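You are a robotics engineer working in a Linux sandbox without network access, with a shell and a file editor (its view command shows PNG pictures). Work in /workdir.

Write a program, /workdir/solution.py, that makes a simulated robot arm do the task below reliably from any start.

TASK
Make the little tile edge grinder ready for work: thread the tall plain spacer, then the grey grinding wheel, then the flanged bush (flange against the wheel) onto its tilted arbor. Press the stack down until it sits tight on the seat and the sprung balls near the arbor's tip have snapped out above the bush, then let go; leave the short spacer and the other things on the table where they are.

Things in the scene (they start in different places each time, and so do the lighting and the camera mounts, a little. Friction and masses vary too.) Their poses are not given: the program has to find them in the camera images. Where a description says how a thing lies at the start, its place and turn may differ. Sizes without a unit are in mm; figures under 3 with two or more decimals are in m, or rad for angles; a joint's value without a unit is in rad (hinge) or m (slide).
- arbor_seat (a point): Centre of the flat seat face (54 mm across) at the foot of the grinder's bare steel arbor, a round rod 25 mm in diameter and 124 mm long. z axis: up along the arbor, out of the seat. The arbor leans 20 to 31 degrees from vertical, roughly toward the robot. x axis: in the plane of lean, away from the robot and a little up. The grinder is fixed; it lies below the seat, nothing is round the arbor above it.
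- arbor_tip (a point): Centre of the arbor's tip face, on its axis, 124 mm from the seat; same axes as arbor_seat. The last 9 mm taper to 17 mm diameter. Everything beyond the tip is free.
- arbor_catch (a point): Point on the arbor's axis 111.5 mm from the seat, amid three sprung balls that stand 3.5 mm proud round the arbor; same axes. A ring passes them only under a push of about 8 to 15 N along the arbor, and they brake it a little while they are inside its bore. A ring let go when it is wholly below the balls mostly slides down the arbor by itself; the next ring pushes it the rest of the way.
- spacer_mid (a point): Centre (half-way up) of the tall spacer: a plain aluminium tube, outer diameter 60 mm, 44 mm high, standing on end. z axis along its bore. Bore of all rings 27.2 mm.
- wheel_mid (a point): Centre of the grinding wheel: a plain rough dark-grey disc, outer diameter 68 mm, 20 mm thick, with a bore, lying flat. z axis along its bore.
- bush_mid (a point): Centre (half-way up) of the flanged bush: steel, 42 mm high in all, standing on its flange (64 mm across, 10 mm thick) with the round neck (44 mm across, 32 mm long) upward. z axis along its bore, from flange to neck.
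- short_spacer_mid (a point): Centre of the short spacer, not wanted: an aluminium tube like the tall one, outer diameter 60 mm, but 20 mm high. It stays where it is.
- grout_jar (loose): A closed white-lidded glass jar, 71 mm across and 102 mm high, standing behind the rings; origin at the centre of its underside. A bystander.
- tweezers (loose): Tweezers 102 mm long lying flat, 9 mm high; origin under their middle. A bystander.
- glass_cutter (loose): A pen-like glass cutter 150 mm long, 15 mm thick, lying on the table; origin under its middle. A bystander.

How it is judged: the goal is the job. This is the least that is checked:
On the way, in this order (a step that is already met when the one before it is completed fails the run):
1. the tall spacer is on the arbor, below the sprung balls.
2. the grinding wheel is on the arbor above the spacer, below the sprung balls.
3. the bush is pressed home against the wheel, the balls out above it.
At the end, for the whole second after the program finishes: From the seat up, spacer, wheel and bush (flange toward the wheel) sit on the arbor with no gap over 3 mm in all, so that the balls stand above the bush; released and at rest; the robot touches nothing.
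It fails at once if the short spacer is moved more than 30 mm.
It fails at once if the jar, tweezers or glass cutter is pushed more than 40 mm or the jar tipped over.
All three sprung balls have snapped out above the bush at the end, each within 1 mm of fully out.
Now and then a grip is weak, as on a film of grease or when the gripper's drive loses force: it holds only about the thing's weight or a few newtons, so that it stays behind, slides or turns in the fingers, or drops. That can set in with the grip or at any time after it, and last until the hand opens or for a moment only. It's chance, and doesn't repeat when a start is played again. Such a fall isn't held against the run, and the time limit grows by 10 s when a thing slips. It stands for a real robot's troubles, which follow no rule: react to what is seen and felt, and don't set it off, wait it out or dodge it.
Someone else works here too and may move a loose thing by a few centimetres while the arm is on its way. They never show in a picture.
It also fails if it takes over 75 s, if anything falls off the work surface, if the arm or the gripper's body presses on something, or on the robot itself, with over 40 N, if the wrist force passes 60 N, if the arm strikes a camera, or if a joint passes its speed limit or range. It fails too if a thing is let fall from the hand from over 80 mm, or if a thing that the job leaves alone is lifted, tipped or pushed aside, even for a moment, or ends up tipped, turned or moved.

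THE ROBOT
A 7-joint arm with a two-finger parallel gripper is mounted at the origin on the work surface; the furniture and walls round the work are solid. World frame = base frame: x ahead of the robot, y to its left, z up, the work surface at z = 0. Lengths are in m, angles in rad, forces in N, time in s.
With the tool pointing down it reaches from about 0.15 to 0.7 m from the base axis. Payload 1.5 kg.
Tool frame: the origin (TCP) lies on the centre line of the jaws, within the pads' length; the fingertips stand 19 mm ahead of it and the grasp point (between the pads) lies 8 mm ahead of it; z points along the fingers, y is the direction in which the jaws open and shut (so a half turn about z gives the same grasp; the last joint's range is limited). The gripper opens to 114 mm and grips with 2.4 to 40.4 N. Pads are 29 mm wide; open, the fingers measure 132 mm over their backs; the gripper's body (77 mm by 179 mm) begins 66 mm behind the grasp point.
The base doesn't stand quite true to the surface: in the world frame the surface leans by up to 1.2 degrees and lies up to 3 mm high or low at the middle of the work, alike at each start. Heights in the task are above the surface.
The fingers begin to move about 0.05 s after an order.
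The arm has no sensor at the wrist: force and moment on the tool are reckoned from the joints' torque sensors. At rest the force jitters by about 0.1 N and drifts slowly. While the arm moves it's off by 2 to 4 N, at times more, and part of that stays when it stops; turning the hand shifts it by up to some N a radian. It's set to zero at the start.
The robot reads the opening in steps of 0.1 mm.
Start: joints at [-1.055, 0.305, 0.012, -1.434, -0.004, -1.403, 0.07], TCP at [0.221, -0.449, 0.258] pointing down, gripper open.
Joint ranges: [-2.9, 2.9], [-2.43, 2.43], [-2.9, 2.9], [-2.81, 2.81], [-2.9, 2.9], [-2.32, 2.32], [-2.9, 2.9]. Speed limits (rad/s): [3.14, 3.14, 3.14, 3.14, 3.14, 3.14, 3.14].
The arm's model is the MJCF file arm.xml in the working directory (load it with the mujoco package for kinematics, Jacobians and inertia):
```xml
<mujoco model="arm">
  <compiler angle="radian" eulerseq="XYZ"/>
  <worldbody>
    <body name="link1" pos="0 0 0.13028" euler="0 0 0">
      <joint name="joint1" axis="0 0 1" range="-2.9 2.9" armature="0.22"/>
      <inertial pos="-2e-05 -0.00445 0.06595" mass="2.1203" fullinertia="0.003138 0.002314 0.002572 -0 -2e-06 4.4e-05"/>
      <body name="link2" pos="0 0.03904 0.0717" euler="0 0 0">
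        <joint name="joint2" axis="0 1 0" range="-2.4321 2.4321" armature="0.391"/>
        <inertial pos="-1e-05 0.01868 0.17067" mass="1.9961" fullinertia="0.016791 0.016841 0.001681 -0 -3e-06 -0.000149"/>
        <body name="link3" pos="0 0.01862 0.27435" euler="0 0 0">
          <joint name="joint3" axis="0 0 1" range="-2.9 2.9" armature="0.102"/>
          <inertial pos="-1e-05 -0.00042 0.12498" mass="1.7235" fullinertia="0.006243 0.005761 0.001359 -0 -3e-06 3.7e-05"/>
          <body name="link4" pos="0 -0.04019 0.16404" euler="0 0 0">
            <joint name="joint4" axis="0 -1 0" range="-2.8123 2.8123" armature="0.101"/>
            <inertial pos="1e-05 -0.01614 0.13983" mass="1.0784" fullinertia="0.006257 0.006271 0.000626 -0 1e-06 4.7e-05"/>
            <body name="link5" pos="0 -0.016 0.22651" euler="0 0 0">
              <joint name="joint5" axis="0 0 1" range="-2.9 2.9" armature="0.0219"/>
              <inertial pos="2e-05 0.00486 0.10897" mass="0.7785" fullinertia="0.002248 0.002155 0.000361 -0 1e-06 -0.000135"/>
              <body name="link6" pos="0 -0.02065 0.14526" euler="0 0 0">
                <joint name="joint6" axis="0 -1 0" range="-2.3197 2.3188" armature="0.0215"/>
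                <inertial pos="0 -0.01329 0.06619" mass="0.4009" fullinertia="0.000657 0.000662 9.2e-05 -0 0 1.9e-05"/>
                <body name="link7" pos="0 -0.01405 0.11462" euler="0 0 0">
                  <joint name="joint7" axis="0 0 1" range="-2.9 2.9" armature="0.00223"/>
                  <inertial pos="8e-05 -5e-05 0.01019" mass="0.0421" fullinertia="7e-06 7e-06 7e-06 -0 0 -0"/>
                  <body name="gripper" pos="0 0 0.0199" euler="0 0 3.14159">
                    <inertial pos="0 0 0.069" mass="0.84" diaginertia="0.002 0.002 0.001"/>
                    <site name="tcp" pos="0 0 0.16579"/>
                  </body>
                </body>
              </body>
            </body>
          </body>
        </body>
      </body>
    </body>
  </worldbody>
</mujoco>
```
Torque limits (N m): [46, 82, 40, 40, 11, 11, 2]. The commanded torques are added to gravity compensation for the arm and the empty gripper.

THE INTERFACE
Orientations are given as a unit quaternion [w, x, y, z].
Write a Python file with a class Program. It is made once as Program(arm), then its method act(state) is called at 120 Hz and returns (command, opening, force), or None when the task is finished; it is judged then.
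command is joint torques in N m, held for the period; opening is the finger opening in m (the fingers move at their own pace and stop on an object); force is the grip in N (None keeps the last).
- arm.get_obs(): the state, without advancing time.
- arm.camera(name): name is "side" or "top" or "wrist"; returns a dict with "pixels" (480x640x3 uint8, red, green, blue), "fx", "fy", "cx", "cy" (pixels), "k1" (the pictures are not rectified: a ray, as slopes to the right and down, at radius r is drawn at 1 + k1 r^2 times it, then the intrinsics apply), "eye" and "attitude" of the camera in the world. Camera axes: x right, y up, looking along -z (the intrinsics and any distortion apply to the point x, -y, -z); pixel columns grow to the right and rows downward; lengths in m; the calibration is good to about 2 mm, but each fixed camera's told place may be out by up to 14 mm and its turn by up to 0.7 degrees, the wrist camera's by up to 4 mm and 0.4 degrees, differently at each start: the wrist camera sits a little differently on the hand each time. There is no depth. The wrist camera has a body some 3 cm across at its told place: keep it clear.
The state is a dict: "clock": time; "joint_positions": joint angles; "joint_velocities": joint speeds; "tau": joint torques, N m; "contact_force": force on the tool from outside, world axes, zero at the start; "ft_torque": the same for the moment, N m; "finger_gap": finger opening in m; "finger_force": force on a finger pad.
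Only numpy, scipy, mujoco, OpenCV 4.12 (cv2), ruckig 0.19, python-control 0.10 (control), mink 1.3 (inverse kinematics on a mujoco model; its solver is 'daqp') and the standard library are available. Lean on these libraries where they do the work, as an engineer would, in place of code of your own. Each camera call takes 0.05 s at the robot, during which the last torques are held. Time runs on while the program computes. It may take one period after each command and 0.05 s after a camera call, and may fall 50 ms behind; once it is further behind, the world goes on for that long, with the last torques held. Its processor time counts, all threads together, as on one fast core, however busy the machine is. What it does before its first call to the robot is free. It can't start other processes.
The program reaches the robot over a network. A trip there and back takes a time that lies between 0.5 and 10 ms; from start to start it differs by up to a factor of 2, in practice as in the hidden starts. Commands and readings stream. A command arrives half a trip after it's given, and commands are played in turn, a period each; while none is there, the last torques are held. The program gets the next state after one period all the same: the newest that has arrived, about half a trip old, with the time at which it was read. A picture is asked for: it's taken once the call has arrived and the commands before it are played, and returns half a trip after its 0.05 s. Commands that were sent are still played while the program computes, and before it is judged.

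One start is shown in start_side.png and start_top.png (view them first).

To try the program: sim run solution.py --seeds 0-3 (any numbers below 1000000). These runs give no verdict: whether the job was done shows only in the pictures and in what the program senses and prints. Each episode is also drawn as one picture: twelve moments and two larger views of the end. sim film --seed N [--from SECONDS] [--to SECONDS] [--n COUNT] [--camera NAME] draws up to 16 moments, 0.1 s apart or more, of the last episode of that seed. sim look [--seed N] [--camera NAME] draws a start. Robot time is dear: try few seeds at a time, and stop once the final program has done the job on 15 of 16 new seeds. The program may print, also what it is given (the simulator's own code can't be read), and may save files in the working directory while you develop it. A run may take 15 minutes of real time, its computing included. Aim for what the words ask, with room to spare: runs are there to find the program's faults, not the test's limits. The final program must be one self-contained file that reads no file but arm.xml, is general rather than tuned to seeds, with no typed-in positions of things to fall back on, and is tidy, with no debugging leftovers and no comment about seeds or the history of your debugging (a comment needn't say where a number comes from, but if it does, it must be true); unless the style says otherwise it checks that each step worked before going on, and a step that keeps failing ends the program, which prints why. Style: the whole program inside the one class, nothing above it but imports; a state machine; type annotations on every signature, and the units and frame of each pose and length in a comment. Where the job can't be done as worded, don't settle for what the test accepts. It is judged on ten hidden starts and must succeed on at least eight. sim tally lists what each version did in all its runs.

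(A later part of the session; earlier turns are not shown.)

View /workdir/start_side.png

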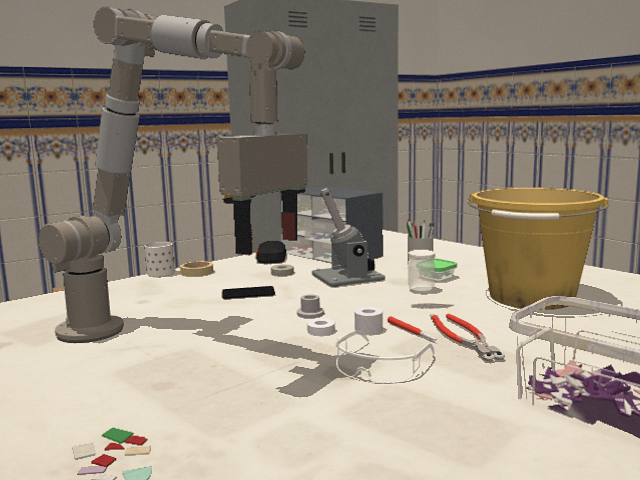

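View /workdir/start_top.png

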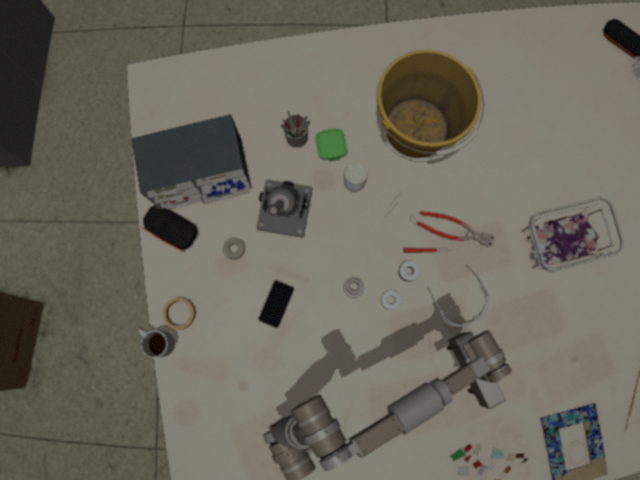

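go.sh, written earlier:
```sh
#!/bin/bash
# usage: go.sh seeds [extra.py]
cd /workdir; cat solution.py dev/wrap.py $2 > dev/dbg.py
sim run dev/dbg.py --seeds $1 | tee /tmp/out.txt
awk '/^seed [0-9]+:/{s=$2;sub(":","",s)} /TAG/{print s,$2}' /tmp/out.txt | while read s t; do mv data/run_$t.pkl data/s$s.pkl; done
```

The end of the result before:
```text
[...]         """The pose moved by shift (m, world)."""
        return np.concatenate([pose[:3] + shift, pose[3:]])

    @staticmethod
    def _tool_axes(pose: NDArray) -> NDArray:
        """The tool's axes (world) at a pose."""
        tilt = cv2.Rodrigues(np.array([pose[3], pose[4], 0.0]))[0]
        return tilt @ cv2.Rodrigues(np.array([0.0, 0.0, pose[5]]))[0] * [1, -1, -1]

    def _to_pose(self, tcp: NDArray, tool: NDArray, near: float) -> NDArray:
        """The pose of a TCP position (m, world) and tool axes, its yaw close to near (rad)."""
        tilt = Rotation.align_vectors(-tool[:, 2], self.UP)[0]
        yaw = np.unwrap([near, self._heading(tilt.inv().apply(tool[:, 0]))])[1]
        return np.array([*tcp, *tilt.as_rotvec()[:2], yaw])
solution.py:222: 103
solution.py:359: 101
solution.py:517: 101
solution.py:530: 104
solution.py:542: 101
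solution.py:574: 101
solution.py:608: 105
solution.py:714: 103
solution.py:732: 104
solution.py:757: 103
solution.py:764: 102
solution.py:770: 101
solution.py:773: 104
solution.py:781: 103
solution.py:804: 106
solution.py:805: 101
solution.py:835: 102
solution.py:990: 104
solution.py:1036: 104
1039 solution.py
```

```bash
cd /workdir; PYTHONPATH=dev:$PYTHONPATH python - <<'E'
from ed import *
rep('''        view = max(self.survey_views, key=lambda view: self._match([view], ring))
        yaw = self._grasp_yaw(view)
''','''        yaw = self._grasp_yaw(self._closest_view())
''')
rep('''finds it afresh."""
        ring = self.things[self.ring]
''','''finds it afresh."""
''')
rep("self.survey_views = [view]","self.survey_views.append(view)")
rep("self._grasp_yaw(self.survey_views[-1])","self._grasp_yaw(self._closest_view())")
rep('''    def _clutter(''','''    def _closest_view(self) -> View:
        """The stored view that shows the ring in work best and from nearest."""
        ring = self.things[self.ring]
        merits = [self._match([view], ring) / np.linalg.norm(view.eye - ring.foot)
                  for view in self.survey_views]
        return self.survey_views[np.argmax(merits)]

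    def _clutter(''')
rep('''                    candidates.append((self._match(views, body), body))
''','''                    pairs = combinations(views, min(len(views), 2))  # one view may be blocked
                    candidates.append((max(self._match(pair, body) for pair in pairs), body))
''')
rep("import product","import combinations, product\nfrom operator import itemgetter")
rep("key=lambda candidate: -candidate[0])","key=itemgetter(0), reverse=True)")
rep("key=lambda ring: self._match([view], ring), default","key=partial(self._match, [view]), default")
rep("from itertools","from functools import partial\nfrom itertools")
save()
E
awk 'length>100{print FNR": "$0}' solution.py; grep -n lambda solution.py
cat > dev/mg.py <<'E'
import sys;sys.path.insert(0,'dev')
from rep import *
from itertools import combinations
from multiprocessing import Pool
class D(Program):
    def _fit(s,v,b,*a,**k):
        r=super()._fit(v,b,*a,**k);s.C.append((max(s._match(p,r[0]) for p in combinations(v,min(2,len(v)))),r[0]));return r
def ev(sd):
    p=D(None);p.C=[];P,L=load(sd);V=[view(p,c) for c in P[1:4]];f=p._find_standing(V,*p.WORK_AREA)
    return f'{sd} '+' '.join(f"{k[:5]} {max(m for m,c in p.C if c is b):.2f}/{max([m for m,c in p.C if abs(c.foot[2])<.014 and (c.kind==k)!=(np.linalg.norm(c.foot-b.foot)<.03)],default=0):.2f}" for k,b in sorted(f.items()))
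for o in Pool(4).map(ev,sys.argv[1:]):print(o)
E
export OMP_NUM_THREADS=1 OPENBLAS_NUM_THREADS=1; python dev/mg.py 1 2 3 4 5 6 9 11 12
```

```text
224:         oblique = self.Body("arbor", np.array([0.015, 0, 0.075]), self._unit([-0.3, 0, -1]))  # m, tool
359:         yield from self._move(self._shifted(self.pose, back * self.things["arbor"].axis), speed=0.25)
517:                  for level, radius in ((-0.04, 0.075), (0.0, 0.045), (0.064, 0.035), (0.124, 0.016))]
530:         return np.maximum(2 - self._room(yaws) / 0.02, 0) ** 2 + np.minimum(under.sum(axis=1) / 20, 2.5)
542:                                   + (motor_speed - self.link_speed) * elapsed, -self.PLAY, self.PLAY)
574:                   + self.MOTOR_DAMPING * ((speed + last_speed) / 2 - self.sensed["joint_velocities"])
608:                 pace = np.clip(pace + 0.1 * (self.JOINT_SPEED - abs(self.reference_speed).max()), 0.1, 1)
714:         cv2.fillConvexPoly(view.clear, cv2.convexHull(self._project(view, points).astype(np.int32)), 0)
732:         rays = (points - (view.eye + view.turn @ mount[:3])) @ (view.turn @ cv2.Rodrigues(mount[3:])[0])
757:                 parts += [(side * limb, radius, heights, 1, eye_x > radius + 0.03) for side in (-1, 1)]
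764:         nearest = (y * y - x * (eye_x - x)) / ((eye_x - x) ** 2 + y * y)  # share of the line of sight
770:         tangents = np.stack([-sin * (1 - straight), cos * (1 - straight), straight], axis=-1) @ frame
773:         return points, pixels, along[..., ::-1] * [1, -1], seen & (self._sample(view.clear, pixels) > 0)
781:             total += (seen * (edges[..., 0] * (x * x - y * y) + edges[..., 1] * 2 * x * y)).sum(axis=1)
804:         before, peak, after, merit = (a[np.arange(len(best)), best] for a in (before, peak, after, merit))
805:         offset = steps[best] + 0.25 * (before - after) / np.minimum(before - 2 * peak + after, -1e-6)
835:                   - pixels) * normals).sum(axis=1) for view, owner, arms, pixels, normals in matches])
998:         _, labels, boxes, _ = cv2.connectedComponentsWithStats(cv2.dilate(taken.astype(np.uint8), None))
1044:             rings += self._fit([view], [self._best([view], guesses)], self.ANY_WAY, (8, 6, 4, 2.5, 1.5))
647:        return lambda: bool(np.linalg.norm(self.force - before) > force)
1 bush 0.87/0.65 short 0.82/0.66 space 0.90/0.59 wheel 0.85/0.66
2 bush 0.82/0.49 short 0.79/0.62 space 0.87/0.64 wheel 0.88/0.64
3 bush 0.78/0.64 space 0.88/0.65 wheel 0.86/0.66
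4 bush 0.84/0.57 short 0.63/0.64 space 0.79/0.57 wheel 0.85/0.64
5 bush 0.84/0.61 short 0.70/0.69 space 0.73/0.58 wheel 0.84/0.69
6 bush 0.81/0.66 short 0.59/0.66 space 0.74/0.51 wheel 0.80/0.64
9 bush 0.86/0.59 short 0.62/0.62 space 0.83/0.59 wheel 0.86/0.62
11 bush 0.86/0.62 short 0.79/0.62 space 0.84/0.55 wheel 0.76/0.58
12 bush 0.78/0.61 short 0.82/0.66 space 0.82/0.53 wheel 0.87/0.66
```

```bash
cd /workdir; PYTHONPATH=dev:$PYTHONPATH python - <<'E'
from ed import *
rep('''        oblique = self.Body("arbor", np.array([0.015, 0, 0.075]), self._unit([-0.3, 0, -1]))  # m, tool
''','''        # Where the tip is to lie for a close, slanting view (m, tool).
        oblique = self.Body("arbor", np.array([0.015, 0, 0.075]), self._unit([-0.3, 0, -1]))
''')
rep('''        yield from self._move(self._shifted(self.pose, back * self.things["arbor"].axis), speed=0.25)
''','''        clear = self._shifted(self.pose, back * self.things["arbor"].axis)  # m and rad, world
        yield from self._move(clear, speed=0.25)
''')
rep('''radius)
                 for level, radius in ((-0.04''','''radius) for level, radius in
                 ((-0.04''')
rep('''        return np.maximum(2 - self._room(yaws) / 0.02, 0) ** 2 + np''','''        tightness = np.maximum(2 - self._room(yaws) / 0.02, 0)
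        return tightness ** 2 + np''')
rep('''            self.windup = np.clip(self.windup * np.exp(-elapsed / 1.0)
                                  + (motor_speed - self.link_speed) * elapsed, -self.PLAY, self.PLAY)
''','''            windup = self.windup * np.exp(-elapsed) + (motor_speed - self.link_speed) * elapsed
            self.windup = np.clip(windup, -self.PLAY, self.PLAY)
''')
rep('''        torque = (self.data''','''        motor_speed = self.sensed["joint_velocities"]  # rad/s
        torque = (self.data''')
rep('''/ 2 - self.sensed["joint_velocities"])''','/ 2 - motor_speed)')
rep('''                pace = np.clip(pace + 0.1 * (self.JOINT_SPEED - abs(self.reference_speed).max()), 0.1, 1)
''','''                spare = self.JOINT_SPEED - abs(self.reference_speed).max()  # rad/s
                pace = np.clip(pace + 0.1 * spare, 0.1, 1)
''')
rep('''        cv2.fillConvexPoly(view.clear, cv2.convexHull(self._project(view, points).astype(np.int32)), 0)
''','''        hull = cv2.convexHull(self._project(view, points).astype(np.int32))
        cv2.fillConvexPoly(view.clear, hull, 0)
''')
rep('''        rays = (points - (view.eye + view.turn @ mount[:3])) @ (view.turn @ cv2.Rodrigues(mount[3:])[0])
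''','''        eye = view.eye + view.turn @ mount[:3]  # m, world
        rays = (points - eye) @ (view.turn @ cv2.Rodrigues(mount[3:])[0])  # m, camera frame
''')
rep("eye_x > radius + 0.03) for side","eye_x > radius + 0.03)\n                          for side")
rep('''        nearest = (y * y - x * (eye_x - x)) / ((eye_x - x) ** 2 + y * y)  # share of the line of sight
''','''        # A point is hidden if its line of sight passes within a cylinder's radius of the axis.
        nearest = (y * y - x * (eye_x - x)) / ((eye_x - x) ** 2 + y * y)
''')
rep("cos * (1 - straight), straight], axis=-1)","cos * (1 - straight), straight], -1)")
rep('''        return points, pixels, along[..., ::-1] * [1, -1], seen & (self._sample(view.clear, pixels) > 0)
''','''        seen &= self._sample(view.clear, pixels) > 0
        return points, pixels, along[..., ::-1] * [1, -1], seen
''')
rep('''            total += (seen * (edges[..., 0] * (x * x - y * y) + edges[..., 1] * 2 * x * y)).sum(axis=1)
''','''            agreement = edges[..., 0] * (x * x - y * y) + edges[..., 1] * 2 * x * y
            total += (seen * agreement).sum(axis=1)
''')
rep('''        before, peak, after, merit = (a[np.arange(len(best)), best] for''','''        rows = np.arange(len(best))
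        before, peak, after, merit = (a[rows, best] for''')
rep('''        offset = steps[best] + 0.25 * (before - after) / np.minimum(before - 2 * peak + after, -1e-6)
''','''        bend = np.minimum(before - 2 * peak + after, -1e-6)
        offset = steps[best] + 0.25 * (before - after) / bend  # pixels
''')
rep(".sum(axis=1) for view, owner",".sum(axis=1)\n                for view, owner")
rep('''        _, labels, boxes, _ = cv2.connectedComponentsWithStats(cv2.dilate(taken.astype(np.uint8), None))
''','''        joined = cv2.dilate(taken.astype(np.uint8), None)
        _, labels, boxes, _ = cv2.connectedComponentsWithStats(joined)
''')
rep("self.ANY_WAY, (8, 6","self.ANY_WAY,\n                               reaches=(8, 6")
rep('''        before = self.force.copy()
        return lambda: bool(np.linalg.norm(self.force - before) > force)
''','''        before = self.force.copy()  # N, world

        def changed() -> bool:
            return bool(np.linalg.norm(self.force - before) > force)

        return changed
''')
rep("hover = self._grasp_pose(yaw, 0.10)","hover = self._grasp_pose(yaw, 0.10)  # m and rad, world")
rep("self.TIP_LEVEL + 0.03, self._thread_yaw())","self.TIP_LEVEL + 0.03, self._thread_yaw())  # m and rad, world")
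rep("place = self._placing(self.held, ring, yaw)","place = self._placing(self.held, ring, yaw)  # m and rad, world")
rep("max(safe - pose[2], 0.0) * self.UP)","max(safe - pose[2], 0.0) * self.UP)  # m and rad, world")
save()
E
awk 'length>100' solution.py; export OMP_NUM_THREADS=1 OPENBLAS_NUM_THREADS=1; python dev/ev.py 9 && python dev/dry.py .003 1 | grep -c State && sim run solution.py --seeds 100-103
```

```text
9 bush 0.79 wheel 0.85 space 0.81 short 0.61 arbor 0.79 jars [ 0.78 -0.19  0.1 ]
    R0.82 R0.78 H0.90(32.9,-0.2) H0.85(32.8,0.2) H0.94(20.9,20.8) H0.91(33.8,15.1) T0.92(-1.4) | R0.90 R0.94 H0.50(57.3,18.6) R0.91 H0.94(24.0,-1.0) H0.88(24.3,-0.8) H0.85(24.2,-0.9) T0.78(41.8) | R0.80 R0.83 H0.90(33.2,0.1) H0.88(33.4,0.0) H0.91(29.8,0.4) T0.85(61.3) |
15
seed 100: ran (41.71 s, 1.28 s of it while the program computed)
  peaks (forces smoothed over 0.04 s; joint_speed as a share of its limit): {'wrist_N': 27.4, 'joint_speed': 0.65}
  printed:
    40.4 s: the stack is home
seed 101: ran (44.39 s, 1.26 s of it while the program computed)
  peaks (forces smoothed over 0.04 s; joint_speed as a share of its limit): {'wrist_N': 25.01, 'joint_speed': 0.73}
  printed:
    33.3 s: the grip on the bush is weak; going to PUT_BACK
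    43.1 s: the stack is home
seed 102: ran (42.91 s, 1.28 s of it while the program computed)
  peaks (forces smoothed over 0.04 s; joint_speed as a share of its limit): {'wrist_N': 26.98, 'joint_speed': 0.6}; upsets: ['spacer was moved 26 mm at 9.3 s']
  printed:
    41.6 s: the stack is home
seed 103: ran (43.51 s, 1.47 s of it while the program computed)
  peaks (forces smoothed over 0.04 s; joint_speed as a share of its limit): {'wrist_N': 30.86, 'joint_speed': 0.7}; upsets: ['spacer was moved 18 mm at 9.0 s']
  printed:
    42.2 s: the stack is home
seed 100 drawn, picture: /workdir/pics/film_22_100.png
seed 101 drawn, picture: /workdir/pics/film_22_101.png
seed 102 drawn, picture: /workdir/pics/film_22_102.png
seed 103 drawn, picture: /workdir/pics/film_22_103.png
4 run
```

```bash
cd /workdir; sim run solution.py --seeds 104-107 | grep -v drawn; cat > dev/ends.py <<'E'
import sys,glob,cv2,numpy as np,os
T=[]
for s in range(int(sys.argv[1]),int(sys.argv[2])+1):
    a=cv2.imread(max(glob.glob(f'pics/film_*_{s}.png'),key=os.path.getmtime))
    w=cv2.resize(a[800:1000,200:400],(400,400),interpolation=cv2.INTER_CUBIC);t=cv2.resize(a[760:1060,720:1020],(400,400));cv2.putText(w,str(s),(5,25),0,.8,(0,0,255),2);T.append(np.vstack([w,t]))
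cv2.imwrite('/tmp/m.png',np.vstack([np.hstack(T[i:i+4]) for i in range(0,len(T),4)]))
E
python dev/ends.py 100 107
```

View /tmp/m.png

```text
seed 104: ran (42.7 s, 1.36 s of it while the program computed)
  peaks (forces smoothed over 0.04 s; joint_speed as a share of its limit): {'wrist_N': 25.01, 'joint_speed': 0.65}
  printed:
    41.4 s: the stack is home
seed 105: ran (42.95 s, 3.27 s of it while the program computed)
  peaks (forces smoothed over 0.04 s; joint_speed as a share of its limit): {'wrist_N': 26.44, 'joint_speed': 0.64}; upsets: ['spacer was moved 29 mm at 10.7 s']
  printed:
    41.6 s: the stack is home
seed 106: ran (41.34 s, 2.41 s of it while the program computed)
  peaks (forces smoothed over 0.04 s; joint_speed as a share of its limit): {'wrist_N': 27.83, 'joint_speed': 0.59}
  printed:
    40.0 s: the stack is home
seed 107: ran (42.14 s, 1.36 s of it while the program computed)
  peaks (forces smoothed over 0.04 s; joint_speed as a share of its limit): {'wrist_N': 29.95, 'joint_speed': 0.67}
  printed:
    40.8 s: the stack is home
4 run
```

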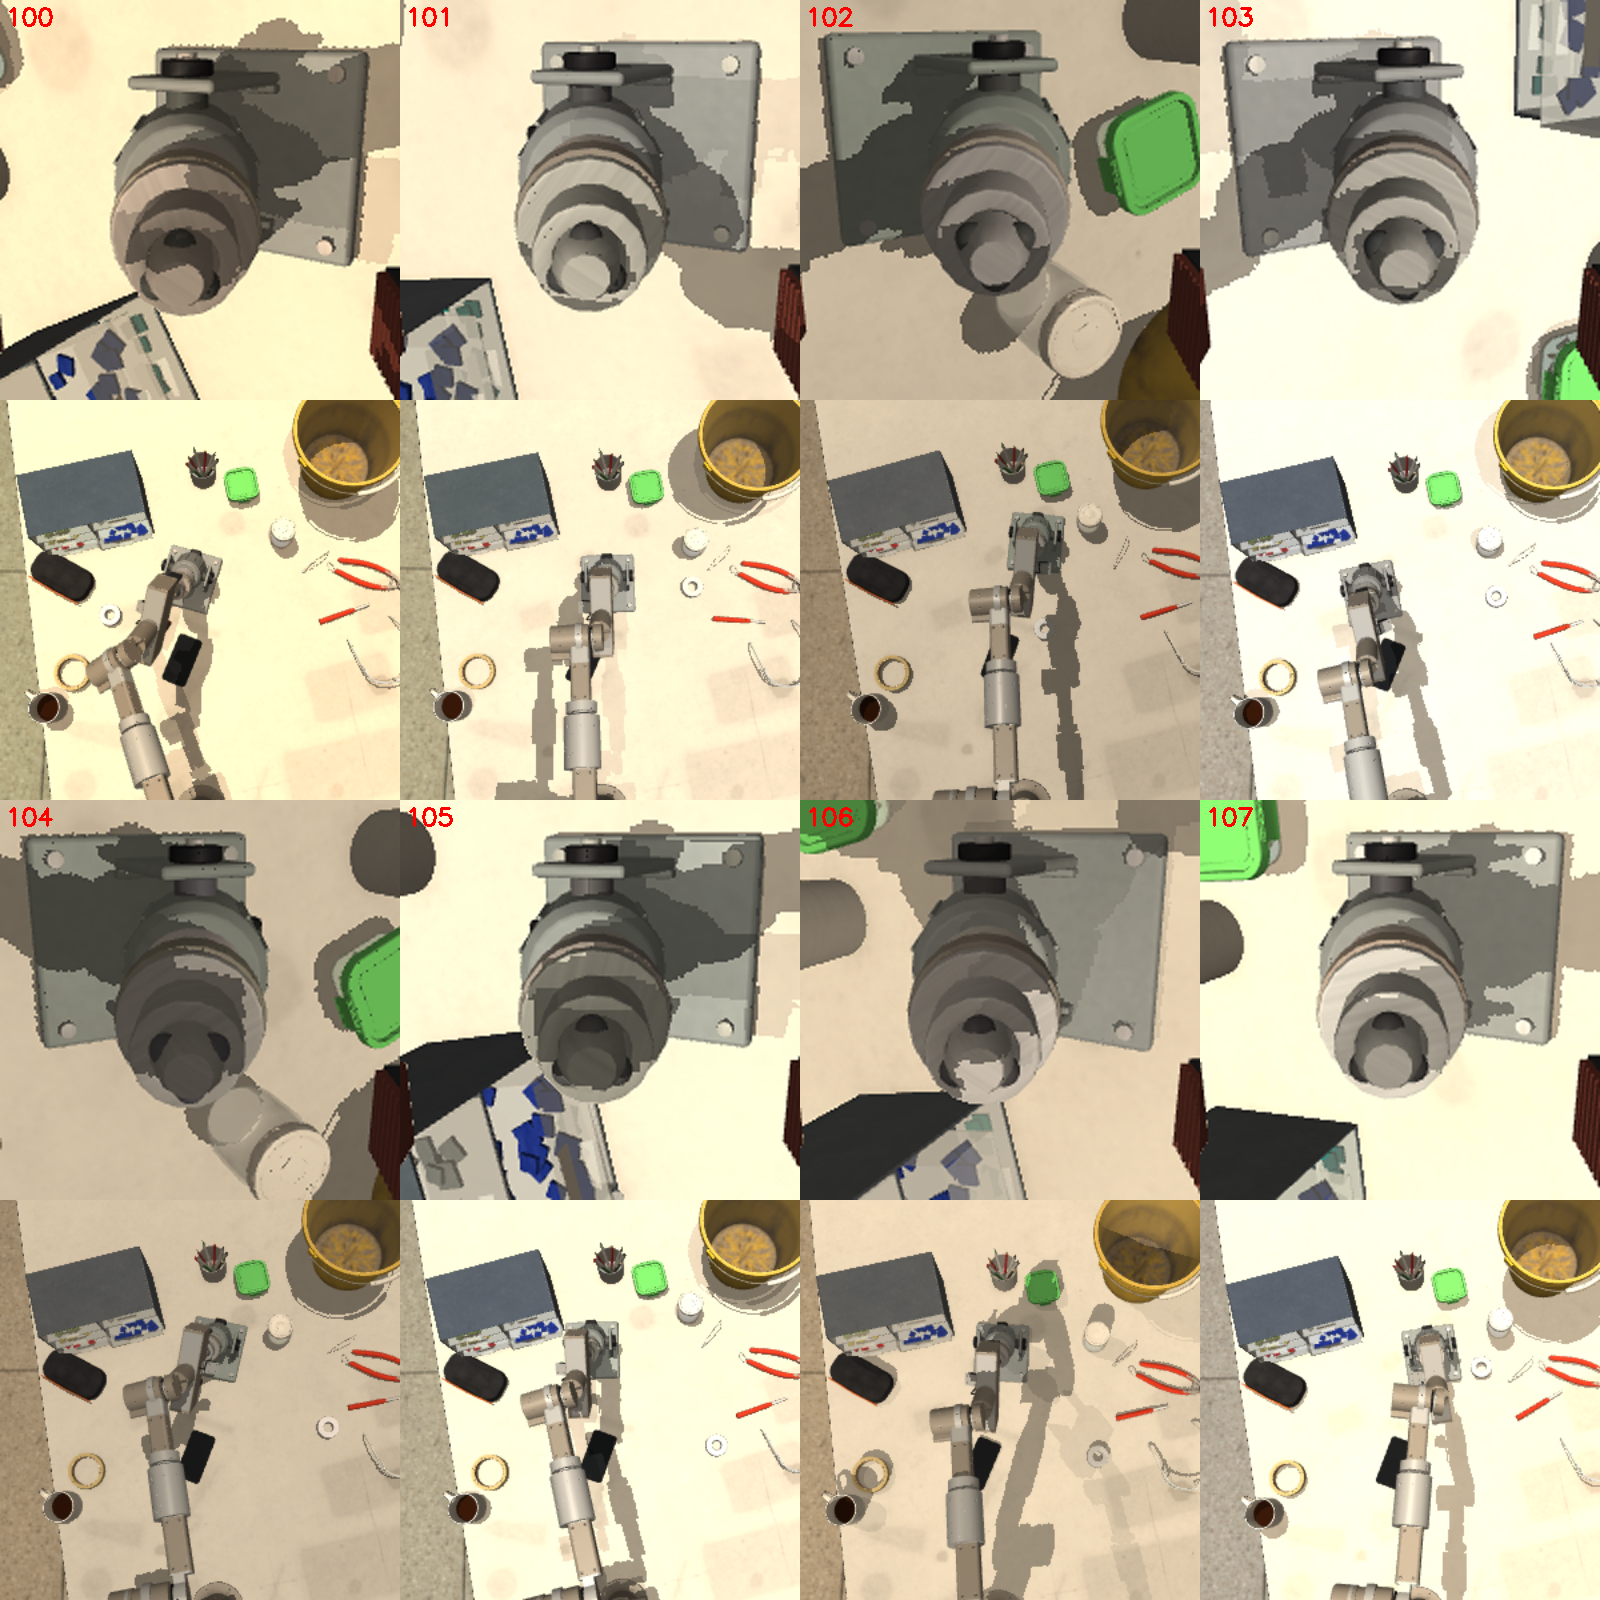

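```bash
cd /workdir; sim run solution.py --seeds 108-111 | grep -v drawn
```

```text
seed 108: ran (42.53 s, 1.38 s of it while the program computed)
  peaks (forces smoothed over 0.04 s; joint_speed as a share of its limit): {'wrist_N': 28.47, 'joint_speed': 0.69}; upsets: ['spacer was moved 27 mm at 9.2 s']
  printed:
    41.2 s: the stack is home
seed 109: ran (49.58 s, 1.46 s of it while the program computed)
  peaks (forces smoothed over 0.04 s; joint_speed as a share of its limit): {'wrist_N': 29.23, 'joint_speed': 0.59}
  printed:
    23.6 s: the grip on the wheel is weak; going to PUT_BACK
    38.2 s: the grip on the bush is weak; going to PUT_BACK
    48.3 s: the stack is home
seed 110: ran (44.13 s, 1.42 s of it while the program computed)
  peaks (forces smoothed over 0.04 s; joint_speed as a share of its limit): {'wrist_N': 26.56, 'joint_speed': 0.68}
  printed:
    22.8 s: the grip on the wheel is weak; going to PUT_BACK
    42.8 s: the stack is home
seed 111: ran (65.28 s, 31.22 s of it while the program computed)
  peaks (forces smoothed over 0.04 s; joint_speed as a share of its limit): {'wrist_N': 3.37, 'joint_speed': 0.62}
  printed:
    11.0 s: the views of the arbor disagree; going to SURVEY
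    15.2 s: the arbor was not found; going to SURVEY
    21.1 s: the wheel was not found; going to SURVEY
    27.1 s: the arbor was not found; going to SURVEY
    33.3 s: the wheel was not found; going to SURVEY
    38.9 s: the arbor was not found; going to SURVEY
    44.7 s: the wheel was not found; going to SURVEY
    56.7 s: the views of the arbor disagree; going to SURVEY
    60.9 s: giving up: the arbor was not found
4 run
```

```bash
cd /workdir; cat > dev/cut.py <<'E'
    def inject(s,r,st): return None if sum(s.retries.values())>=2 or s.state.name=='APPROACH' else r
E
dev/go.sh 111,105 dev/cut.py; python dev/show.py 111 "range(9)"
```

View /tmp/m.png

```text
seed 111: ran (19.19 s, 7.02 s of it while the program computed)
  peaks (forces smoothed over 0.04 s; joint_speed as a share of its limit): {'wrist_N': 2.82, 'joint_speed': 0.6}
  printed:
    TAG 1387745648
    jars [ 740.4 -215.3] survey {'spacer': 0.87, 'short spacer': 0.83, 'bush': 0.79, 'wheel': 0.66, 'arbor': 0.51}
    10.7 s: the views of the arbor disagree; going to SURVEY
    mount [-0.4 -5.   1.9 -6.9 -1.3  3.4] table [0. 0. 0.] seat [ 637.5 -408.7   46.3] lean 30.9 az 14.3
    14.8 s: the arbor was not found; going to SURVEY
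seed 105: ran (11.06 s, 3.01 s of it while the program computed)
  peaks (forces smoothed over 0.04 s; joint_speed as a share of its limit): {'wrist_N': 2.63, 'joint_speed': 0.64}
  printed:
    TAG 1387744797
    jars [ 804.  -210.2] survey {'wheel': 0.8, 'bush': 0.78, 'spacer': 0.75, 'short spacer': 0.74, 'arbor': 0.66}
    mount [-2.9 -0.8  1.8 -1.2 -0.8  5.7] table [13.5 -0.2 -9.4] seat [681.   69.2 141.6] lean 25.3 az -5.8
seed 105 drawn, picture: /workdir/pics/film_32_105.png
seed 111 drawn, picture: /workdir/pics/film_32_111.png
2 run
```

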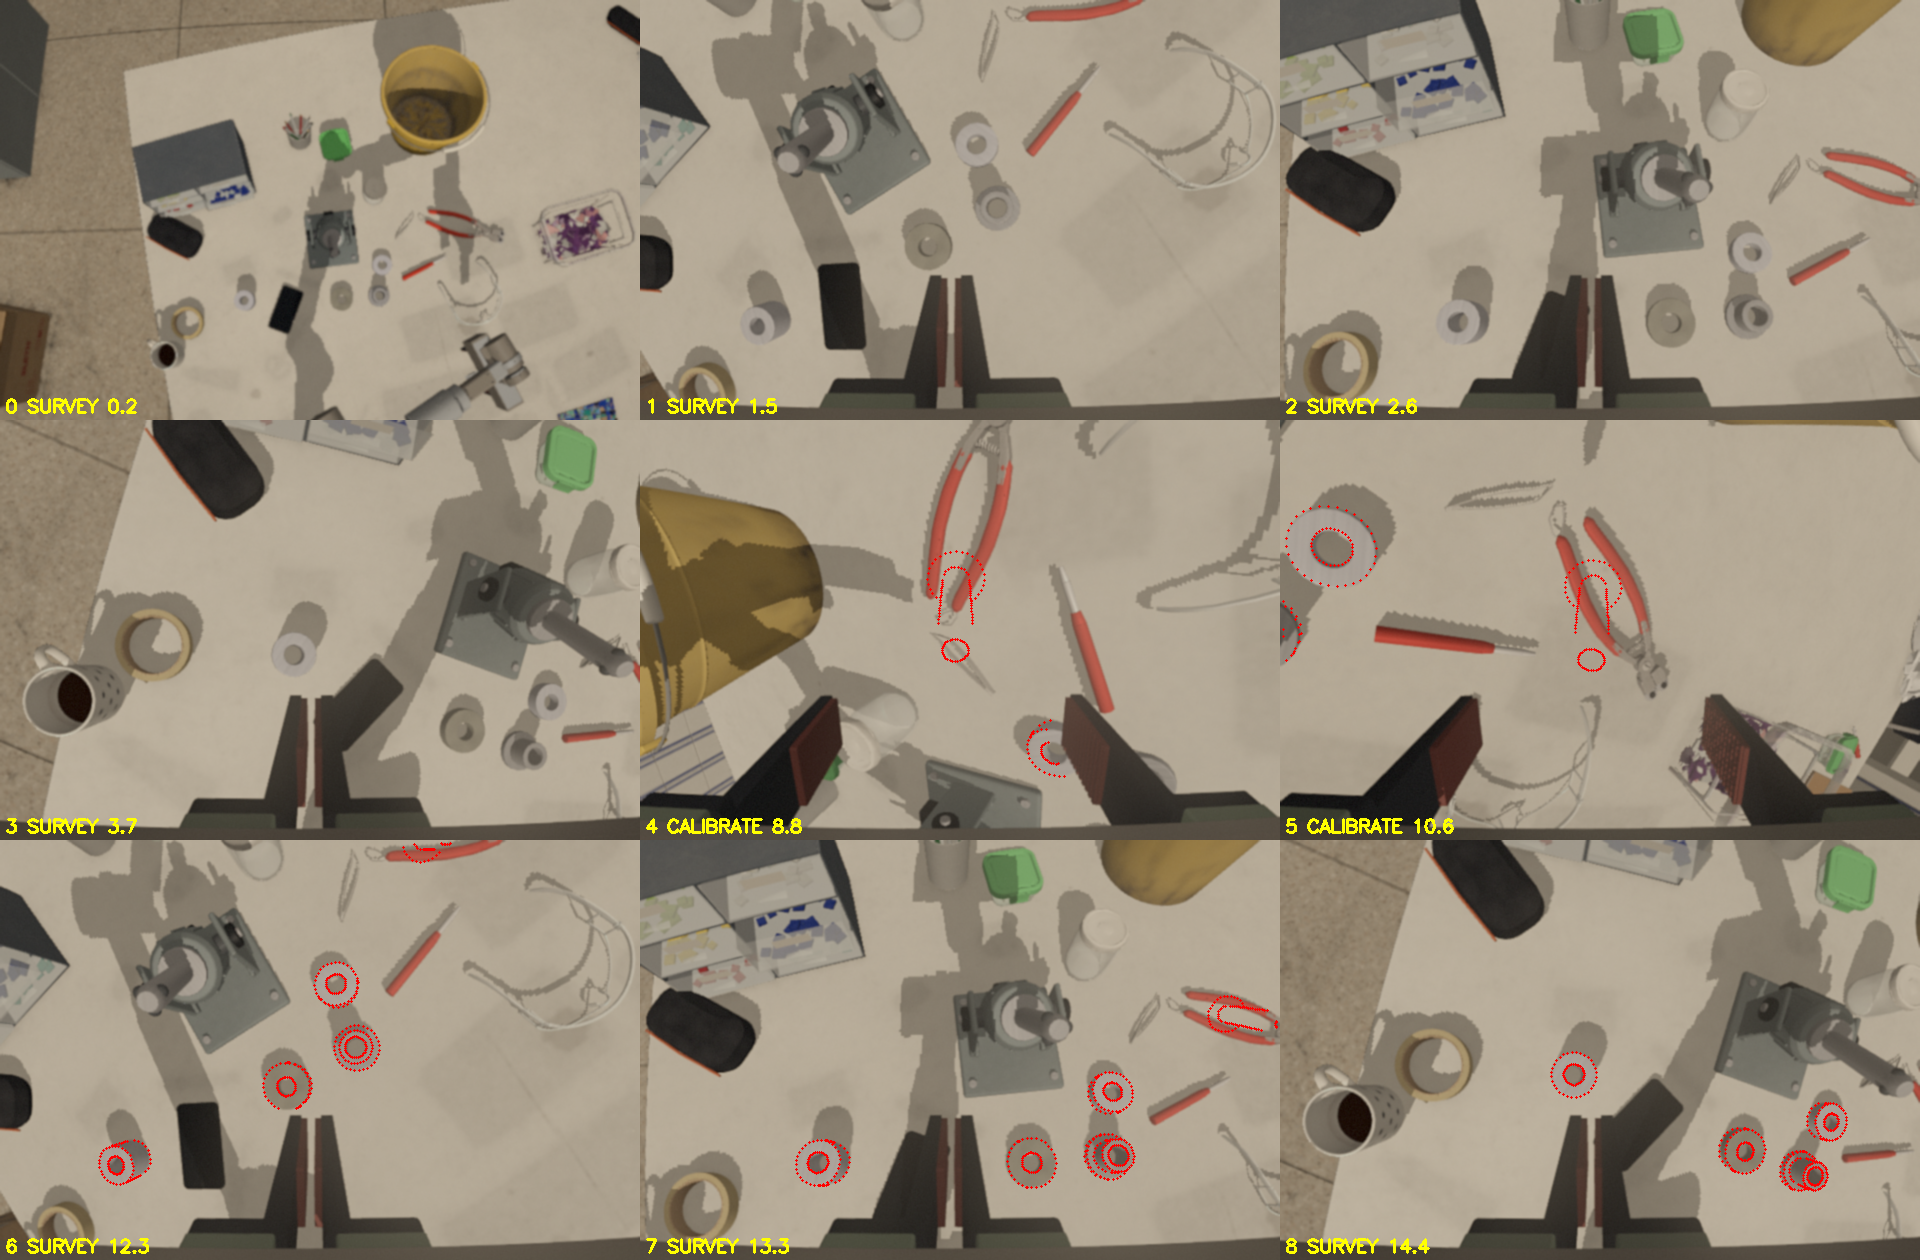

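```bash
cd /workdir; cat > dev/ar.py <<'E'
import sys;sys.path.insert(0,'dev')
from rep import *
class D(Program):
    def _swing_arbor(s,v,pv,l):
        r=super()._swing_arbor(v,pv,l);s.n+=1
        if s.n<9 and s.n%2==0:print('  ',l,pv*1e3,r.foot*1e3,r.axis,[round(s._match([x],r),2) for x in v])
        return r
for sd in (111,105):
  for cal in (0,1):
    p=D(None);p.n=0;P,L=load(sd);V=[view(p,c) for c in P[:4]];p.grinder_spots=p._find_grinder(V[0]);print(p.grinder_spots)
    if cal: p._fit(V[1:],list(p._find_standing(V[1:],*p.WORK_AREA).values()),calibrate=True);print(p.mount*1e3)
    print(p._find_arbor(V[1:]))
E
export OMP_NUM_THREADS=1 OPENBLAS_NUM_THREADS=1; python dev/ar.py
```

```bash
cd /workdir; mkdir -p data/top; for s in $(seq 200 239); do f=$(sim look --seed $s --camera top | awk '{print $2}'); mv $f data/top/$s.png; done; ls data/top | wc -l
```

```text
[array([0.63, 0.35, 0.05]), array([ 0.65, -0.46,  0.05]), array([0.39, 0.02, 0.05])]
   0.0 [678.55 268.67 159.32] [678.  267.8 160. ] [-0.29 -0.25  0.92] [0.0, 0.33, 0.0]
   0.0 [679.02 269.59 167.61] [678.22 268.92 168.91] [-0.33 -0.31  0.89] [0.0, 0.31, 0.0]
   0.0 [677.82 268.38 169.57] [678.1  268.76 168.82] [-0.33 -0.31  0.89] [0.0, 0.31, 0.0]
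   0.0 [539.65 314.41 126.87] [540.19 313.96 127.34] [-0.18 -0.33  0.93] [0.0, 0.01, 0.31]
{'arbor': Body(kind='arbor', foot=array([ 0.63, -0.41,  0.05]), axis=array([-0.47,  0.19,  0.86]))}
[array([0.63, 0.35, 0.05]), array([ 0.65, -0.46,  0.05]), array([0.39, 0.02, 0.05])]
[ -1.01 -10.15  -0.23 -13.66   0.47   3.99]
   0.0 [564.78 301.03 125.87] [566.06 302.71 125.07] [-0.29 -0.18  0.94] [0.0, 0.16, 0.25]
   0.0 [538.32 313.32 140.53] [538.36 314.91 138.02] [-0.14 -0.33  0.93] [0.0, 0.12, 0.29]
   0.0 [689.11 273.05 150.82] [688.46 272.64 151.82] [-0.27 -0.25  0.93] [0.0, 0.34, -0.04]
   0.0 [692.36 276.68 146.48] [691.17 275.28 147.81] [-0.27 -0.24  0.93] [0.0, 0.36, -0.02]
{}
[array([0.71, 0.08, 0.05]), array([0.41, 0.08, 0.05]), array([ 0.15, -0.35,  0.05])]
   0.0 [678.96  67.84 143.13] [678.99  67.79 143.22] [-0.4   0.    0.92] [0.63, 0.72, 0.63]
   0.0 [681.65  69.24 140.55] [679.58  68.16 142.72] [-0.4  -0.    0.91] [0.58, 0.7, 0.65]
   0.0 [673.78  63.8  147.82] [674.94  64.8  145.68] [-0.39  0.04  0.92] [0.75, 0.66, 0.51]
   0.0 [693.83  83.61 101.78] [693.29  83.98 101.97] [-0.29 -0.06  0.95] [0.4, 0.46, 0.0]
{'arbor': Body(kind='arbor', foot=array([0.68, 0.07, 0.14]), axis=array([-0.4 , -0.  ,  0.92]))}
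[array([0.71, 0.08, 0.05]), array([0.41, 0.08, 0.05]), array([ 0.15, -0.35,  0.05])]
[-0.73  0.8   1.91  0.26 -5.17  3.57]
   0.0 [679.6   69.66 142.47] [679.59  69.7  142.42] [-0.43 -0.01  0.9 ] [0.76, 0.86, 0.8]
{'arbor': Body(kind='arbor', foot=array([0.68, 0.07, 0.14]), axis=array([-0.43, -0.01,  0.9 ]))}
```

```text
40
```

```bash
cd /workdir; PYTHONPATH=dev:$PYTHONPATH python - <<'E'
from ed import *
between("    def _find_grinder(","    @staticmethod\n    def _leaning","")
between("    def _find_arbor(","    def _find_standing(",'''    def _find_arbor(self, views: Sequence[View]) -> Body | None:
        """The arbor (m, world): seeks the rim of its tip or its seat, then the rod from there."""
        found, best = None, 0.9 * self.MATCH
        centre, half_x, half_y = self.ARBOR_AREA
        typical = self._leaning(0.44, 0.0)
        # Level, radius and range of world z of the tip's and the seat's rim, m.
        rims = ((self.TIP_LEVEL, 0.0085, 0.21, 0.3), (0.0, 0.0265, 0.1, 0.19))
        for level, radius, low, high in rims:
            planes = np.array([self._plane(np.append(centre, z), self.UP, half_x, half_y, 0.002)
                               for z in np.arange(low, high, 0.004)])
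            scores = np.array([self._circles(views, plane, [radius]) for plane in planes])
            for pivot in self._peaks(scores, planes, 6, 0.01):
                arbor = self._swing_arbor(views, pivot, level)
                other = self.TIP_LEVEL - level  # m
                arbor = self._swing_arbor(views, arbor.foot + other * arbor.axis, other)
                match = sorted(self._match([view], arbor) for view in views)[-2]  # two must agree
                if match > best:
                    found, best = arbor, match
                if best > self.SURE_MATCH:
                    return found
        return found

''')
rep('''np.append(centre, z), self.UP, half_x, half_y, 0.002)
                               for z in np.arange(low, high, 0.004)])''','''np.array([x, centre[1], z]), typical,
                                           0.6 * half_x, half_y, 0.002)
                               for x in centre[0] + half_x * np.array([-0.5, 0.5])
                               for z in np.arange(low, high, 0.005)])''')
rep("0.0085, 0.21, 0.3), (0.0, 0.0265, 0.1, 0.19))","0.0085, 0.18, 0.33), (0.0, 0.0265, 0.07, 0.22))")
rep("import combinations, product","import combinations")
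rep('''    WORK_AREA = (np.array([0.47, 0.0]), 0.33, 0.6)  # searched: centre and half sizes, m, world
''','''    # Areas searched for the rings and for the arbor: centre and half sizes, m, world.
    WORK_AREA = (np.array([0.47, 0.0]), 0.33, 0.6)
    ARBOR_AREA = (np.array([0.6, 0.0]), 0.2, 0.28)
''')
rep('''        self.grinder_spots: list[NDArray] = []  # where the grinder may be, m, world
''','')
between('''        if not self.grinder_spots:''','''        self.jar = self._find_jar''','''        self.mount = np.zeros(6)
        views = self.survey_views = yield from self._scan(self.FAR_STATIONS)
        rings = self._find_standing(views, *self.WORK_AREA)
        for kind in self.STACK:
            if kind not in rings:
                return self._retry(self.State.SURVEY, f"the {kind} was not found")
        fitted = self._fit(views, list(rings.values()), calibrate=True)
        yield
        arbor = self._find_arbor(views)
        if arbor is None:
            return self._retry(self.State.SURVEY, "the arbor was not found")
        self.things = {body.kind: body for body in [*fitted, arbor]}
''')
between('''        self.things["arbor"] = self._swing_arbor(views, tip.foot''','''        if min(self._match''','''        *rings, arbor = self._fit(views, list(self.things.values()), reaches=(12, 7, 4),
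                                  calibrate=True)
        arbor = self._swing_arbor(views, arbor.foot + self.TIP_LEVEL * arbor.axis, self.TIP_LEVEL)
        fitted = self._fit(views, [*rings, arbor], reaches=(4, 2.5, 1.5, 1.5), calibrate=True)
        self.things = {body.kind: body for body in fitted}
''')
rep("np.append(0.3 * unknowns, errors","np.append(unknowns * prior, errors")
rep('''        mount_spread = np''','''        prior = np.repeat([0.3, 1.0], [cuts[-1], 6 * calibrate])  # weights: bodies, mount
        mount_spread = np''')
rep('''self, camera: str = "wrist") -> Steps:
        """Lets the arm settle and returns a View."""''','''self) -> Steps:
        """Lets the arm settle and returns a View from the wrist camera."""''')
rep("self.arm.camera(camera)",'self.arm.camera("wrist")')
import ed
i=ed.s.index('        if camera == "wrist":\n');j=ed.s.index("        self._sense(self.arm.get_obs())")
ed.s=ed.s[:i]+''.join(l[4:] for l in ed.s[i:j].splitlines(True)[1:])+ed.s[j:]
save()
E
sed -i "s/p._look(c\['name'\])/p._look()/; s/return P,np.vstack(L)/return [c for c in P if c['name']=='wrist'],np.vstack(L)/" dev/rep.py
cat > dev/rob.py <<'E'
import sys;sys.path.insert(0,'dev')
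from rep import *
from multiprocessing import Pool
from scipy.spatial.transform import Rotation as R
import io,contextlib
def go(V):
    class D(Program):
        def _look(s): yield;return q.pop(0)
        def _move(s,*a,**k): yield;return True
    p=D(None);q=list(V);p.sensed=dict(clock=0);p.pose[1]=-1;t=time.process_time()
    with contextlib.redirect_stdout(io.StringIO()) as f:
        if drain(p._survey()).name!='CALIBRATE':return None,f.getvalue()
        m=sorted(p._match([v],p.things['arbor']) for v in V[:3])[1];t=time.process_time()-t
        if len(V)>3 and drain(p._calibrate()).name!='APPROACH':return None,f.getvalue()
    return p,(m,t,min(p._match([v],p.things['arbor']) for v in V[-2:]))
def ev(sd):
    p=Program(None);P,L=load(sd);V=[view(p,c) for c in P[:3 if sd=='111o' else 5]];p,i=go(V)
    if p is None:return f'{sd} {i}'
    a=p.things['arbor'];o=f'{sd} {np.array(i)} mount {p.mount*1e3} seat {a.foot*1e3} jar {p.jar}\n    ';r=np.random.default_rng(1)
    for k in range(4):
        e=np.r_[p._unit(r.normal(size=3))*.0045,p._unit(r.normal(size=3))*.007]+p.mount
        q,i=go([v._replace(eye=v.eye+v.turn@e[:3],turn=v.turn@R.from_rotvec(e[3:]).as_matrix()) for v in V])
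        o+=f"[{i[0]:.2f} {i[1]:.1f}s {np.linalg.norm(q.things['arbor'].foot-a.foot)*1e3:.1f}mm {np.degrees(np.linalg.norm(q.things['arbor'].axis-a.axis)):.1f}d] " if q else i.strip()
    return o
for o in Pool(4).map(ev,sys.argv[1:],1):print(o)
E
mv data/s111.pkl data/s111o.pkl; export OMP_NUM_THREADS=1 OPENBLAS_NUM_THREADS=1; python dev/rob.py 1 2 3 4 5 6 9 11 12 105 111o
python -c "
import cv2,numpy as np
T=[]
for s in range(200,240):
    a=cv2.resize(cv2.convertScaleAbs(cv2.imread(f'data/top/{s}.png')[130:360,150:470],alpha=1.4),(240,172));cv2.putText(a,str(s),(3,165),0,.6,(0,0,255),2);T.append(a)
cv2.imwrite('/tmp/m.png',np.vstack([np.hstack(T[i:i+8]) for i in range(0,40,8)]))"
```

View /tmp/m.png

```text
1 [0.88 1.57 0.63] mount [ 2.56 -2.26  1.35  2.57  1.25  1.82] seat [601.35 131.88 141.49] jar [ 0.76 -0.17  0.1 ]
    [0.88 1.4s 0.0mm 0.0d] [0.88 1.4s 0.0mm 0.0d] [0.85 1.4s 0.0mm 0.0d] [0.86 1.4s 0.2mm 0.0d] 
2 [0.87 1.57 0.7 ] mount [-0.31 -2.69 -1.15  1.4  -2.   -4.37] seat [704.78 -32.45 142.61] jar [ 0.8  -0.24  0.1 ]
    [0.87 1.5s 0.1mm 0.0d] [0.87 1.4s 0.0mm 0.0d] [0.88 1.4s 0.1mm 0.0d] [0.88 1.4s 0.4mm 0.0d] 
3 [0.78 1.59 0.57] mount [-0.39 -0.99  2.58  1.77  2.72  0.84] seat [690.75  36.67 143.06] jar [ 0.73 -0.21  0.1 ]
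    [0.77 1.4s 0.1mm 0.0d] [0.77 1.5s 0.2mm 0.1d] [0.78 1.5s 0.1mm 0.1d] [0.78 1.4s 0.2mm 0.1d] 
4 [0.87 1.51 0.75] mount [ 0.14  0.58 -1.69  1.88  0.26  3.99] seat [690.9  -40.61 141.3 ] jar [ 0.8  -0.24  0.1 ]
    [0.87 1.4s 0.2mm 0.0d] [0.87 1.4s 0.4mm 0.1d] [0.87 1.5s 0.5mm 0.1d] [0.87 1.5s 0.1mm 0.0d] 
5 [0.89 1.45 0.77] mount [-0.86  2.38  0.02  0.73  0.16 -3.2 ] seat [629.66  10.14 143.09] jar [ 0.8  -0.22  0.1 ]
    [0.88 1.6s 0.3mm 0.0d] [0.89 1.5s 0.3mm 0.1d] [0.89 1.5s 0.4mm 0.0d] [0.90 1.6s 0.1mm 0.0d] 
6 [0.81 1.5  0.73] mount [-1.09 -1.16  3.48  3.15  1.3   1.88] seat [707.47  28.63 140.3 ] jar [ 0.78 -0.18  0.1 ]
    [0.80 1.5s 0.2mm 0.0d] [0.82 1.5s 0.2mm 0.1d] [0.81 1.5s 0.1mm 0.0d] [0.82 1.5s 0.8mm 0.0d] 
9 [0.82 1.56 0.73] mount [-1.54 -1.05  1.23 -2.97 -0.77 -0.48] seat [602.73 -71.11 141.08] jar [ 0.78 -0.19  0.1 ]
    [0.83 1.5s 0.1mm 0.0d] [0.81 1.5s 0.2mm 0.0d] [0.81 1.6s 0.1mm 0.0d] [0.81 1.5s 0.3mm 0.0d] 
11 [0.82 1.63 0.63] mount [-0.23 -3.23 -1.21  2.33 -5.56 -2.49] seat [543.89 -45.83 141.61] jar [ 0.8  -0.26  0.1 ]
    [0.82 1.6s 0.0mm 0.0d] [0.82 1.6s 0.1mm 0.0d] [0.81 1.5s 0.1mm 0.0d] [0.81 1.4s 0.3mm 0.0d] 
12 [0.8  1.53 0.7 ] mount [ 0.12  0.12  3.08  1.68  3.2  -1.24] seat [617.87 -10.1  142.36] jar [ 0.77 -0.22  0.1 ]
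    [0.80 1.5s 0.3mm 0.0d] [0.81 1.5s 0.1mm 0.0d] [0.81 1.6s 0.2mm 0.0d] [0.81 1.5s 0.3mm 0.0d] 
105 [0.8  1.51 0.71] mount [-2.97 -0.72  1.45 -1.28 -0.77  5.81] seat [680.85  69.17 141.91] jar [ 0.8  -0.21  0.1 ]
    [0.80 1.5s 0.3mm 0.0d] [0.81 1.4s 0.2mm 0.0d] [0.82 1.5s 0.1mm 0.0d] [0.82 1.5s 0.5mm 0.0d] 
111o [0.75 1.46 0.74] mount [-0.7  -2.77  0.28 -1.99 -0.56  3.52] seat [587.52 -82.1  140.42] jar [ 0.74 -0.22  0.1 ]
    [0.75 1.5s 1.2mm 0.1d] [0.75 1.5s 0.5mm 0.1d] 0.0 s: the wheel was not found; going to SURVEY[0.75 1.5s 2.4mm 0.2d]
```

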